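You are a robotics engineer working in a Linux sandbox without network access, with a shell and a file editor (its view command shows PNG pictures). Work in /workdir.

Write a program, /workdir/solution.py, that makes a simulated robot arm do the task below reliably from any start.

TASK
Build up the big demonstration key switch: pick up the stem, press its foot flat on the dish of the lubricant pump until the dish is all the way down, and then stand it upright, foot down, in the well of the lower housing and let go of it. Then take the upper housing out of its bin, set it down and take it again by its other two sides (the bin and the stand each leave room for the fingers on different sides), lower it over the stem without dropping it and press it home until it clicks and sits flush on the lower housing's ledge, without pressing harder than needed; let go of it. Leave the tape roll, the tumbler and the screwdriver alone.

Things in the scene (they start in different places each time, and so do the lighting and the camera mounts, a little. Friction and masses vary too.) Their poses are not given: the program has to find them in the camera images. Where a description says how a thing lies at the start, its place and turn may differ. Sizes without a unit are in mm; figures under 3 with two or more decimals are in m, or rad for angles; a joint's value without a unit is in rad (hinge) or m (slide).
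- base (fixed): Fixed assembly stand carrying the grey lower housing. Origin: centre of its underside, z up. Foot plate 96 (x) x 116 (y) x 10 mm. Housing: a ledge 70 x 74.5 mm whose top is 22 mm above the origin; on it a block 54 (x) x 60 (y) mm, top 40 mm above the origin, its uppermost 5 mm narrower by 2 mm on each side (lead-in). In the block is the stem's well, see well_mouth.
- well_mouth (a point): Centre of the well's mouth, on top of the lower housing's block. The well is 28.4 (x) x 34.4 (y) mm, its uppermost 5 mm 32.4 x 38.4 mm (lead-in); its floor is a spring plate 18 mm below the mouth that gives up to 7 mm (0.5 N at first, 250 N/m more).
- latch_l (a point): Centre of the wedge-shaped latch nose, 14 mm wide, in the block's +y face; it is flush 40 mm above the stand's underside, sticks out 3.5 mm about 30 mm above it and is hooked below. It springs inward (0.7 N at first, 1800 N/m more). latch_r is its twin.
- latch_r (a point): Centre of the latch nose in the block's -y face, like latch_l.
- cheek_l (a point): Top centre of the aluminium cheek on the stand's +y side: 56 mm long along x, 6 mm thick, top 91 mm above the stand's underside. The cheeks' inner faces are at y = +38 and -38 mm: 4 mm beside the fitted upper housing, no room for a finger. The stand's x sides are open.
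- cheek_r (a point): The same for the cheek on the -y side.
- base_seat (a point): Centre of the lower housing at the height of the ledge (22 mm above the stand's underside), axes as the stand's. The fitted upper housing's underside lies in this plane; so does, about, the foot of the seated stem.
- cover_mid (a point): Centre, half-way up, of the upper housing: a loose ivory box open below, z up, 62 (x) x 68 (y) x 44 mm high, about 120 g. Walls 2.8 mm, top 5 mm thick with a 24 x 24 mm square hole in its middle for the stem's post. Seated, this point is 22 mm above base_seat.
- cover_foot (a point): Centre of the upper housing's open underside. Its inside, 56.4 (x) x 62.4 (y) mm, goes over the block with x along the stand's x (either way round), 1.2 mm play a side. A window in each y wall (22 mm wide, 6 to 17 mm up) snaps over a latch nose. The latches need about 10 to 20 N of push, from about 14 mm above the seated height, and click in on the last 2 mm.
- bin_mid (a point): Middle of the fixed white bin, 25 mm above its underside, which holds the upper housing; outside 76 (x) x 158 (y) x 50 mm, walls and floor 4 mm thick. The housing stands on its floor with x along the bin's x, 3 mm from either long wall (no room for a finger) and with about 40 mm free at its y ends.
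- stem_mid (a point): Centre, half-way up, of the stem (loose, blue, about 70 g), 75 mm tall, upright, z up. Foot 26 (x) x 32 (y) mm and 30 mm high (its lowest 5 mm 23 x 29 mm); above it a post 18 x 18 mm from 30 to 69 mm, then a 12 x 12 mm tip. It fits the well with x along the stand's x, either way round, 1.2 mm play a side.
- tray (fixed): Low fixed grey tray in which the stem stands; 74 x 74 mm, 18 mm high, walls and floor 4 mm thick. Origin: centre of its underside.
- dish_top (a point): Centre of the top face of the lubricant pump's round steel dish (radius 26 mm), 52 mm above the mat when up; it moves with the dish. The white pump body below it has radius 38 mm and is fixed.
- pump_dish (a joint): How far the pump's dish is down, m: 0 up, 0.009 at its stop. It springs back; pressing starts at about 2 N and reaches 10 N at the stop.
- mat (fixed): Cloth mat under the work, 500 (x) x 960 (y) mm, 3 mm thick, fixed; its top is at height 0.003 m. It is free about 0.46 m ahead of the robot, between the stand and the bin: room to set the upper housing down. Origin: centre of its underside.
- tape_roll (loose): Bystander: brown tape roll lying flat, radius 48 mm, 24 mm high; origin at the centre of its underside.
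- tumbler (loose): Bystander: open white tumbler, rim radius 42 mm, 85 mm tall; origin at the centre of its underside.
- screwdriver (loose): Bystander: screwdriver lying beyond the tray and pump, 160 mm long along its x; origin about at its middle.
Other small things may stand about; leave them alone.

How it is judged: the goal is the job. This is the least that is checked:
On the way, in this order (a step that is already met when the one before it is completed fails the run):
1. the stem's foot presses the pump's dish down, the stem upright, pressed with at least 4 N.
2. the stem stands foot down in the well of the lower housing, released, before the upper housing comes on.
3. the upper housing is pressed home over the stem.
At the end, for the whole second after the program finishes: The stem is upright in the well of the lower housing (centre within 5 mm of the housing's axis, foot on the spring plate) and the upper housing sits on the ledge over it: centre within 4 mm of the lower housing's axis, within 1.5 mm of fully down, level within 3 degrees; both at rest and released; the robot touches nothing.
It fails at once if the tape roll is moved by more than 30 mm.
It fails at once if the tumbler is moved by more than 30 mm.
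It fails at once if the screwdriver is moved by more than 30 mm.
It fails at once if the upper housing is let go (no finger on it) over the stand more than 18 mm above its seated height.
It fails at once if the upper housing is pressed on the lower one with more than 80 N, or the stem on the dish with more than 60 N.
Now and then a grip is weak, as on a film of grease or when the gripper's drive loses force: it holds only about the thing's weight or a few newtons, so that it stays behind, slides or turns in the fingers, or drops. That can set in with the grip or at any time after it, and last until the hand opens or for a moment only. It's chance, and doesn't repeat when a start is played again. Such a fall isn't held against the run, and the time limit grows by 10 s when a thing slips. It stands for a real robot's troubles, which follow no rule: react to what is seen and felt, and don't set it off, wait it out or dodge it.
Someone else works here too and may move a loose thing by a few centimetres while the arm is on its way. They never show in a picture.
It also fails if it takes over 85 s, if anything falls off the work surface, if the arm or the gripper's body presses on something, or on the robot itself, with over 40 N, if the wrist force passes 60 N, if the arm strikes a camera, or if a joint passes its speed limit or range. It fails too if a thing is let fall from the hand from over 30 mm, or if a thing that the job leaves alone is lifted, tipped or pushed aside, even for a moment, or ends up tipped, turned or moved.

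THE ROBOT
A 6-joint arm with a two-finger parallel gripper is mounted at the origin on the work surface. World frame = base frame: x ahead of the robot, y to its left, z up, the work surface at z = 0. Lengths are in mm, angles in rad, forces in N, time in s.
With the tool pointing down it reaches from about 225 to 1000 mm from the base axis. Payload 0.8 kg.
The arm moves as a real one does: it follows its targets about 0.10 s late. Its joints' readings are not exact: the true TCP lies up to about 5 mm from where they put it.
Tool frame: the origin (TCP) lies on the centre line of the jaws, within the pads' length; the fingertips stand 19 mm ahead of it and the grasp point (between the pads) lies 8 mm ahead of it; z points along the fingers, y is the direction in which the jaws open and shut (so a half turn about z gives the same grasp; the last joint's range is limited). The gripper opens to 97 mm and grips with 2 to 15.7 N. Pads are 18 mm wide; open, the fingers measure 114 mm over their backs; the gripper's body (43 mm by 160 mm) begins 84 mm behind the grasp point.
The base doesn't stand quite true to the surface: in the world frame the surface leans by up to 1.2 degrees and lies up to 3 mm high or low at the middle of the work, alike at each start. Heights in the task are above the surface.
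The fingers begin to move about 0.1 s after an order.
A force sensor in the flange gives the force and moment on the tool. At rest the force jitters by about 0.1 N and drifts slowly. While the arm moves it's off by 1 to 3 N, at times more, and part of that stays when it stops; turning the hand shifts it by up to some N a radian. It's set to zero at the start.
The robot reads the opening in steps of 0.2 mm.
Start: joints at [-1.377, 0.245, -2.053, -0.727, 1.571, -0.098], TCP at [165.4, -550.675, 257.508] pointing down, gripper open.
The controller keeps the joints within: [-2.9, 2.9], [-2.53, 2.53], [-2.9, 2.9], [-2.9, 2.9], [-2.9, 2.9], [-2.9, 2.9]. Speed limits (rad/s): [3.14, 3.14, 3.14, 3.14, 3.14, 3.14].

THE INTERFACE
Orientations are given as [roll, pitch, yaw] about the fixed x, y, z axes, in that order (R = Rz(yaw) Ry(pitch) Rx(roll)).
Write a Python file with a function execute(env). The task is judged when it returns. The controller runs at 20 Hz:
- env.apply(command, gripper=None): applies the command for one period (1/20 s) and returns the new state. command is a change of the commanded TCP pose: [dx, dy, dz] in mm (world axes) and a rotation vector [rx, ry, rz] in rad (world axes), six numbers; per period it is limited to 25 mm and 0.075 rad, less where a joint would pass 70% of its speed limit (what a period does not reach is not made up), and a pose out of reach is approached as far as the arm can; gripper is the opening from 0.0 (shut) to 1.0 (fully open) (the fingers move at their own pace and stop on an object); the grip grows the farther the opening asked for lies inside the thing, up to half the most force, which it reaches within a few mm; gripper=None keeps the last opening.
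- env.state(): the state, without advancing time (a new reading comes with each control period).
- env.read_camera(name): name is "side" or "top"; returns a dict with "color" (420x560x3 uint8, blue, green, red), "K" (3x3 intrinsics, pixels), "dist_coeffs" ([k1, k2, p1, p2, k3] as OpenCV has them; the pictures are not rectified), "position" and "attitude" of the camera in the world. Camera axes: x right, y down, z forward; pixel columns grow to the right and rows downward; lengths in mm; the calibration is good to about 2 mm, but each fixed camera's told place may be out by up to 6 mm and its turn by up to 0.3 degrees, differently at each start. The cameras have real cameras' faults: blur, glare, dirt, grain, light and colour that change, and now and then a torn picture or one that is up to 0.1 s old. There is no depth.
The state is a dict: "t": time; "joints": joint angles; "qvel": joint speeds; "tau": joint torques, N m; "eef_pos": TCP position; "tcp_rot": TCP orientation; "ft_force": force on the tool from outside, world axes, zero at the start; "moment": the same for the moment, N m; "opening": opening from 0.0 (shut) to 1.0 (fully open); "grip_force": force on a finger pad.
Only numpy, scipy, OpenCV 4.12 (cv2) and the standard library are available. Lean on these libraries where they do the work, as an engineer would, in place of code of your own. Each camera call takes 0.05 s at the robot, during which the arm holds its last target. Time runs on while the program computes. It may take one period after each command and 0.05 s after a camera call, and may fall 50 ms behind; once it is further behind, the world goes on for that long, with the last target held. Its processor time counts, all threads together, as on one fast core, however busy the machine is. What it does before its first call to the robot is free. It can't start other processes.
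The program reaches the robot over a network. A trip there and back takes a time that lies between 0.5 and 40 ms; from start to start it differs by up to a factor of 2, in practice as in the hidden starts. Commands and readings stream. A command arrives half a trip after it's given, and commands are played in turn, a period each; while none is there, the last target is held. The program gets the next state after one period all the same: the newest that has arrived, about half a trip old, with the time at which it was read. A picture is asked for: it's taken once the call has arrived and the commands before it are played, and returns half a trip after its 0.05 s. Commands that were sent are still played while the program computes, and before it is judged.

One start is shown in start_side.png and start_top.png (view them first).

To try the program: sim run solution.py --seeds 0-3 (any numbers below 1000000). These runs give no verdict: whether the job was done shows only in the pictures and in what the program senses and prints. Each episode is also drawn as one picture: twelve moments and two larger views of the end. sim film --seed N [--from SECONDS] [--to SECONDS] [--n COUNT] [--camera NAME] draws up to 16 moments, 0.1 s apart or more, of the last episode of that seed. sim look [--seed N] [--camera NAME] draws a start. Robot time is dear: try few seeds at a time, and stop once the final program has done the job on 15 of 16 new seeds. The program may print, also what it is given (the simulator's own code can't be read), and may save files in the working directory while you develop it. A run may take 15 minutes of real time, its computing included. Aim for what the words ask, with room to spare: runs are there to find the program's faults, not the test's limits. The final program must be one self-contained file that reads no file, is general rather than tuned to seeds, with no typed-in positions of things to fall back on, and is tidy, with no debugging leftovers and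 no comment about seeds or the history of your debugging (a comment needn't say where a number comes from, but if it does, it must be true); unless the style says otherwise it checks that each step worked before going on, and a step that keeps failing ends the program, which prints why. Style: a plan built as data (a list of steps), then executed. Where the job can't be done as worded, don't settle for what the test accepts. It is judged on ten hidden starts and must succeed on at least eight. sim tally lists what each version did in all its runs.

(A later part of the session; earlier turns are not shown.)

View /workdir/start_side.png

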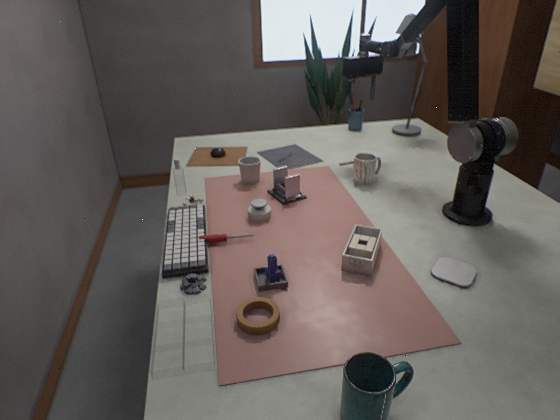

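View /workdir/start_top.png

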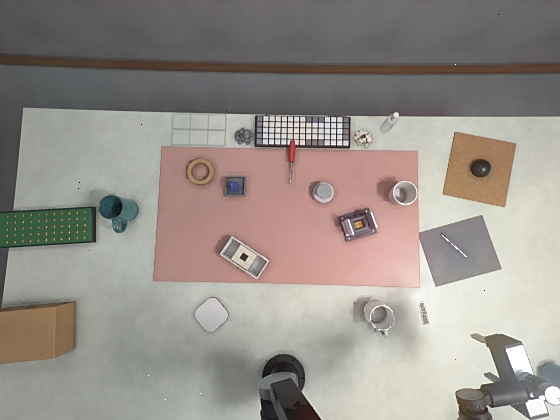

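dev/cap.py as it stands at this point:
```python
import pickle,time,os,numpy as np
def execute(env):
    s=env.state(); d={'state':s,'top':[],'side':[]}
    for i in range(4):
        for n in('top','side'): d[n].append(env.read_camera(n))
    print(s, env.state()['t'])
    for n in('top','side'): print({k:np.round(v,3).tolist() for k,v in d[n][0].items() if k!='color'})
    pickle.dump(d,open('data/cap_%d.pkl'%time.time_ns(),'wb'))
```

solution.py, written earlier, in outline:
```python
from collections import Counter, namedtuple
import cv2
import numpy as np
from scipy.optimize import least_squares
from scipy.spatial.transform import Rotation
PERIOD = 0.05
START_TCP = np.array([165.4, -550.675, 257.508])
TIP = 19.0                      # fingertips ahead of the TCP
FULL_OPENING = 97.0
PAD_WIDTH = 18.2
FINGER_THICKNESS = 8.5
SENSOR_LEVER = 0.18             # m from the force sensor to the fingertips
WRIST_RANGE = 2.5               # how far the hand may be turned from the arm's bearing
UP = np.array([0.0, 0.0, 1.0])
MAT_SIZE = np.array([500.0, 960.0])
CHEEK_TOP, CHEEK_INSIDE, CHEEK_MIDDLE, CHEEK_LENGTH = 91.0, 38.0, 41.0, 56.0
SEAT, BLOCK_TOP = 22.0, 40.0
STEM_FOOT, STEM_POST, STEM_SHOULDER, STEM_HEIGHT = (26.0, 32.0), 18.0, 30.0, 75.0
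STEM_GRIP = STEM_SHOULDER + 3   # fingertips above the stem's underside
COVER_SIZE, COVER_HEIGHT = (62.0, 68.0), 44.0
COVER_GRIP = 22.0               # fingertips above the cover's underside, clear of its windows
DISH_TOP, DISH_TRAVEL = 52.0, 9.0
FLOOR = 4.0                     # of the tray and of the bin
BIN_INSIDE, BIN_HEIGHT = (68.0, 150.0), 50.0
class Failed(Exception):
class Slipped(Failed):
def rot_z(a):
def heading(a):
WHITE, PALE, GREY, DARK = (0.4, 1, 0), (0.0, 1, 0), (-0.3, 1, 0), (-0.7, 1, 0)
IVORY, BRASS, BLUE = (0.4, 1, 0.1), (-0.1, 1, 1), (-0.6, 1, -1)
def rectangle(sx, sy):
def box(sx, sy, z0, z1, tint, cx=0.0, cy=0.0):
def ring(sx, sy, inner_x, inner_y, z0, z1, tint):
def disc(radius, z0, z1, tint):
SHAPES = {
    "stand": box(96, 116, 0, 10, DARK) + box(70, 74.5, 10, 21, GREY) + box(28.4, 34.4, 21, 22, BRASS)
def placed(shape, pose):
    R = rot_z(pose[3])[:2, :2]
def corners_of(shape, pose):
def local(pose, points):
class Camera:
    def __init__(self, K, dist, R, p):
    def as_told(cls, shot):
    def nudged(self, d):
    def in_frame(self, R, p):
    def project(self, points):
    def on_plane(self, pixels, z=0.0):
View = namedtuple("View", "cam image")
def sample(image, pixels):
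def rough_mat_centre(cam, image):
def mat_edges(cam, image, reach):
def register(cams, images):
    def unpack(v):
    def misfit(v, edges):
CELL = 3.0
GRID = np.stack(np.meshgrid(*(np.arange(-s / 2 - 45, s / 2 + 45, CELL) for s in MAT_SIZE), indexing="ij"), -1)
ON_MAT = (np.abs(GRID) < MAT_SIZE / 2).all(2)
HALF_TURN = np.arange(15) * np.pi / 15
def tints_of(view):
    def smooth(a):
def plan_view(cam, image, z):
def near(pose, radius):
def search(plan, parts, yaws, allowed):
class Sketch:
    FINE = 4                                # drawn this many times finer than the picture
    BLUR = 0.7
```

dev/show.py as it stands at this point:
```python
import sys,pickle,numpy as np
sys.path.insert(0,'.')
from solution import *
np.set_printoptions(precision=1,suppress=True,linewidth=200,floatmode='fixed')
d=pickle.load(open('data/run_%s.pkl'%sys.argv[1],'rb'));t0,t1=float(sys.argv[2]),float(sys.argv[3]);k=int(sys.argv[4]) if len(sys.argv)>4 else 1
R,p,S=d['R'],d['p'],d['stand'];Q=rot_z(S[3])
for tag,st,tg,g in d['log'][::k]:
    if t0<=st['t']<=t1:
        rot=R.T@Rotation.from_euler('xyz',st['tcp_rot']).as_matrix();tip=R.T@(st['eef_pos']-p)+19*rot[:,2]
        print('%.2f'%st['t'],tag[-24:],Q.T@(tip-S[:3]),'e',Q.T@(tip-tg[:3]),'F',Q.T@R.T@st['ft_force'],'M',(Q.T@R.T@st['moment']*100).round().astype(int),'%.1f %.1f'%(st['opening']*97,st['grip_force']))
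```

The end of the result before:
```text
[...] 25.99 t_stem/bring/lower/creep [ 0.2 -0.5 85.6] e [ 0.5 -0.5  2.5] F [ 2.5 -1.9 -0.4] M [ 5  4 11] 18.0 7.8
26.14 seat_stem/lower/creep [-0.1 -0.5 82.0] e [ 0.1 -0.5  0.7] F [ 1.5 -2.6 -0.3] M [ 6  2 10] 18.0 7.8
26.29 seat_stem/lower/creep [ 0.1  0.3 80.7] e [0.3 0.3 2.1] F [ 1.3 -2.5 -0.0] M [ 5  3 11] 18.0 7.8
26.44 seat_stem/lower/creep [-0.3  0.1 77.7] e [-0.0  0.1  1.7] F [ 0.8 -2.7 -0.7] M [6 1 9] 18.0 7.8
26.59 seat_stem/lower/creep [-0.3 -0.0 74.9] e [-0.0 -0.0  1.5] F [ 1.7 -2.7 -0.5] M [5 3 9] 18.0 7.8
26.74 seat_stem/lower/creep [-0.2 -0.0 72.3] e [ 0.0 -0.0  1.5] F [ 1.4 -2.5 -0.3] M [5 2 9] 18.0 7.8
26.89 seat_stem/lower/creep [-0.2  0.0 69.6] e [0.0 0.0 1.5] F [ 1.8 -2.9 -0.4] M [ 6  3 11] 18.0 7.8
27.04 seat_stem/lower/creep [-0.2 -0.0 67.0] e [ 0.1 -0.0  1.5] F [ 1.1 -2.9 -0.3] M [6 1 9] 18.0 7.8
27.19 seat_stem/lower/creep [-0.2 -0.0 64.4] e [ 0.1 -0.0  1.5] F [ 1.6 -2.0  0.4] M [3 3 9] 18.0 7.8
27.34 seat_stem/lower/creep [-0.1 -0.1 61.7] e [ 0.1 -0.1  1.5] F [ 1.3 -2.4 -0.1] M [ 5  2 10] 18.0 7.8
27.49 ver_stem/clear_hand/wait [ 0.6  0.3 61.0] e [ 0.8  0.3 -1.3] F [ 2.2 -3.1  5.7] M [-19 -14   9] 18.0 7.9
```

```bash
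cd /workdir; cat > dev/det.py <<'E'
import sys,pickle,numpy as np,glob,time
sys.path.insert(0,'.')
import solution as S
from solution import *
np.set_printoptions(precision=1,suppress=True,linewidth=200)
class Env:
    def __init__(s,d): s.q={n:[p[2] for p in d['pics'] if p[1]==n] for n in('top','side')};s.d=d
    def read_camera(s,n): return s.q[n].pop(0)
    def state(s): return dict(eef_pos=np.zeros(3),tcp_rot=np.zeros(3),ft_force=np.zeros(3),moment=np.zeros(3),opening=1,grip_force=0)
o=S.search
def se(plan,parts,yaws,allowed):
    r=o(plan,parts,yaws,allowed);r2=o(plan,parts,yaws,allowed&~near(r[1],60));print(parts[0][0],'%.2f/%.2f'%(r[0],r2[0]),r[1][:2].astype(int),end=' | ');return r
S.search=se
rows=[]
for f in sorted(glob.glob('data/run_*.pkl')):
    if len(sys.argv)>1 and f[9:-4] not in sys.argv[1:]: continue
    d=pickle.load(open(f,'rb'));j=Job(Env(d));print(f[9:-4],end=' ')
    try:j.survey()
    except Failed as e: print(e);continue
    print()
    if len(sys.argv)>1:
        v=View(j.cams['top'],d['pics'][0][2]['color'].astype(np.float32));T=(tints_of(v)+[.9,0,1])/[1.4,1,2]*255
        rows.append(np.hstack([v.image[120:300,140:430]]+[np.dstack([T[120:300,140:430,i]]*3) for i in range(2)]))
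if rows: cv2.imwrite('/tmp/a.png',cv2.resize(np.vstack(rows).astype(np.uint8),None,fx=2,fy=2))
E
export OPENBLAS_NUM_THREADS=1; python3 dev/det.py; python3 dev/det.py 461413
```

View /tmp/a.png

```text
450936 stand 0.82/0.55 [  -4 -330] | bin 0.87/0.52 [-79 195] | pump 0.90/0.68 [  95 -180] | tray 0.86/0.72 [ 74 150] | 
454328 stand 0.85/0.53 [-112 -327] | bin 0.77/0.53 [-49 375] | pump 0.89/0.59 [-16 162] | tray 0.89/0.62 [  80 -135] | 
455423 stand 0.79/0.51 [-55 330] | bin 0.86/0.49 [ -61 -171] | pump 0.90/0.68 [  8 195] | tray 0.90/0.66 [ 77 -93] | 
461413 stand 0.69/0.62 [-82 351] | bin 0.62/0.58 [ 68 -27] | pump 0.71/0.71 [   2 -372] | tray 0.79/0.71 [ -46 -156] | 
464176 stand 0.84/0.62 [-145 -303] | bin 0.88/0.63 [-19 276] | pump 0.88/0.61 [ 92 -60] | tray 0.90/0.66 [143  66] | 
464749 stand 0.63/0.61 [  23 -339] | bin 0.64/0.54 [-124  153] | pump 0.57/0.46 [ 86 114] | tray 0.74/0.55 [8 0] | 
465820 stand 0.84/0.51 [-61 171] | bin 0.89/0.45 [-148 -192] | pump 0.85/0.59 [80 78] | tray 0.88/0.55 [ 80 -30] | 
471584 stand 0.80/0.54 [ 44 309] | bin 0.87/0.61 [ -85 -198] | pump 0.91/0.69 [-37 -12] | tray 0.87/0.65 [53 57] | 
473835 stand 0.76/0.51 [-160 -228] | bin 0.87/0.49 [ 38 300] | pump 0.85/0.52 [122 -21] | tray 0.85/0.53 [ -13 -147] | 
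478859 stand 0.81/0.55 [  -1 -276] | bin 0.78/0.51 [ 14 144] | pump 0.88/0.61 [ 77 -66] | tray 0.75/0.54 [134 108] | 
486231 stand 0.82/0.52 [-70 285] | bin 0.81/0.50 [ -46 -261] | pump 0.85/0.67 [ 17 -78] | tray 0.88/0.60 [128 183] | 
491253 stand 0.86/0.52 [-40 267] | bin 0.91/0.54 [-109 -213] | pump 0.91/0.72 [ 80 141] | tray 0.89/0.68 [ 74 -81] | 
491368 stand 0.81/0.54 [-94 231] | bin 0.91/0.51 [ -67 -165] | pump 0.88/0.73 [128 174] | tray 0.89/0.67 [50 24] | 
461413 stand 0.69/0.62 [-82 351] | bin 0.62/0.58 [ 68 -27] | pump 0.71/0.71 [   2 -372] | tray 0.79/0.71 [ -46 -156] |
```

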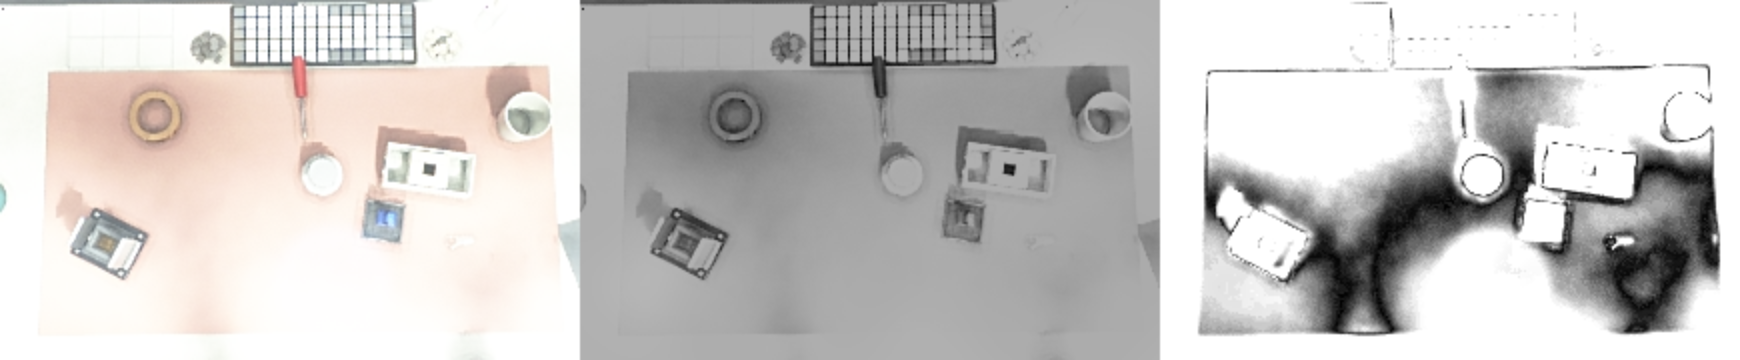

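```bash
cd /workdir; cat > dev/cap.py <<'E'
import pickle
def execute(env):
    pics=[(0,n,env.read_camera(n)) for n in('top','side') for i in range(3)]
    key='%d'%round(pics[0][2]['position'][0]*1000);print(key)
    pickle.dump(dict(pics=pics),open('data/run_%s.pkl'%key,'wb'))
E
sim run dev/cap.py --seeds 100-139 | grep -E "^seed|^    [0-9]" | paste - - | awk '{print $2,$NF}' | tr '\n' ' '; python3 - <<'E'
import glob,pickle,cv2,numpy as np
T=[];S=[]
for f in sorted(glob.glob('data/run_*.pkl')):
    d=pickle.load(open(f,'rb'))
    a=d['pics'][0][2]['color'][125:305,135:435].copy();cv2.putText(a,f[9:-4],(2,175),0,.45,(255,0,0));T.append(a)
    S.append(cv2.resize(d['pics'][3][2]['color'][150:400,170:470],(240,200)))
def g(T,n):
    while len(T)%n:T.append(T[0]*0)
    return np.vstack([np.hstack(T[i:i+n]) for i in range(0,len(T),n)])
cv2.imwrite('/tmp/a.png',g(T,6));cv2.imwrite('/tmp/b.png',g(S,8))
E
```

View /tmp/a.png

View /tmp/b.png

```text
100: 481411 101: 469020 102: 464331 103: 474779 104: 487701 105: 460012 106: 461752 107: 457832 108: 481898 109: 469361 110: 468128 111: 493066 112: 458529 113: 465729 114: 490904 115: 455516 116: 492798 117: 480082 118: 469456 119: 490889 120: 476708 121: 466368 122: 458901 123: 471302 124: 496233 125: 465533 126: 471214 127: 474368 128: 493182 129: 491574 130: 466414 131: 458199 132: 464404 133: 472559 134: 476764 135: 455943 136: 495261 137: 459277 138: 469016 139: 491856
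```

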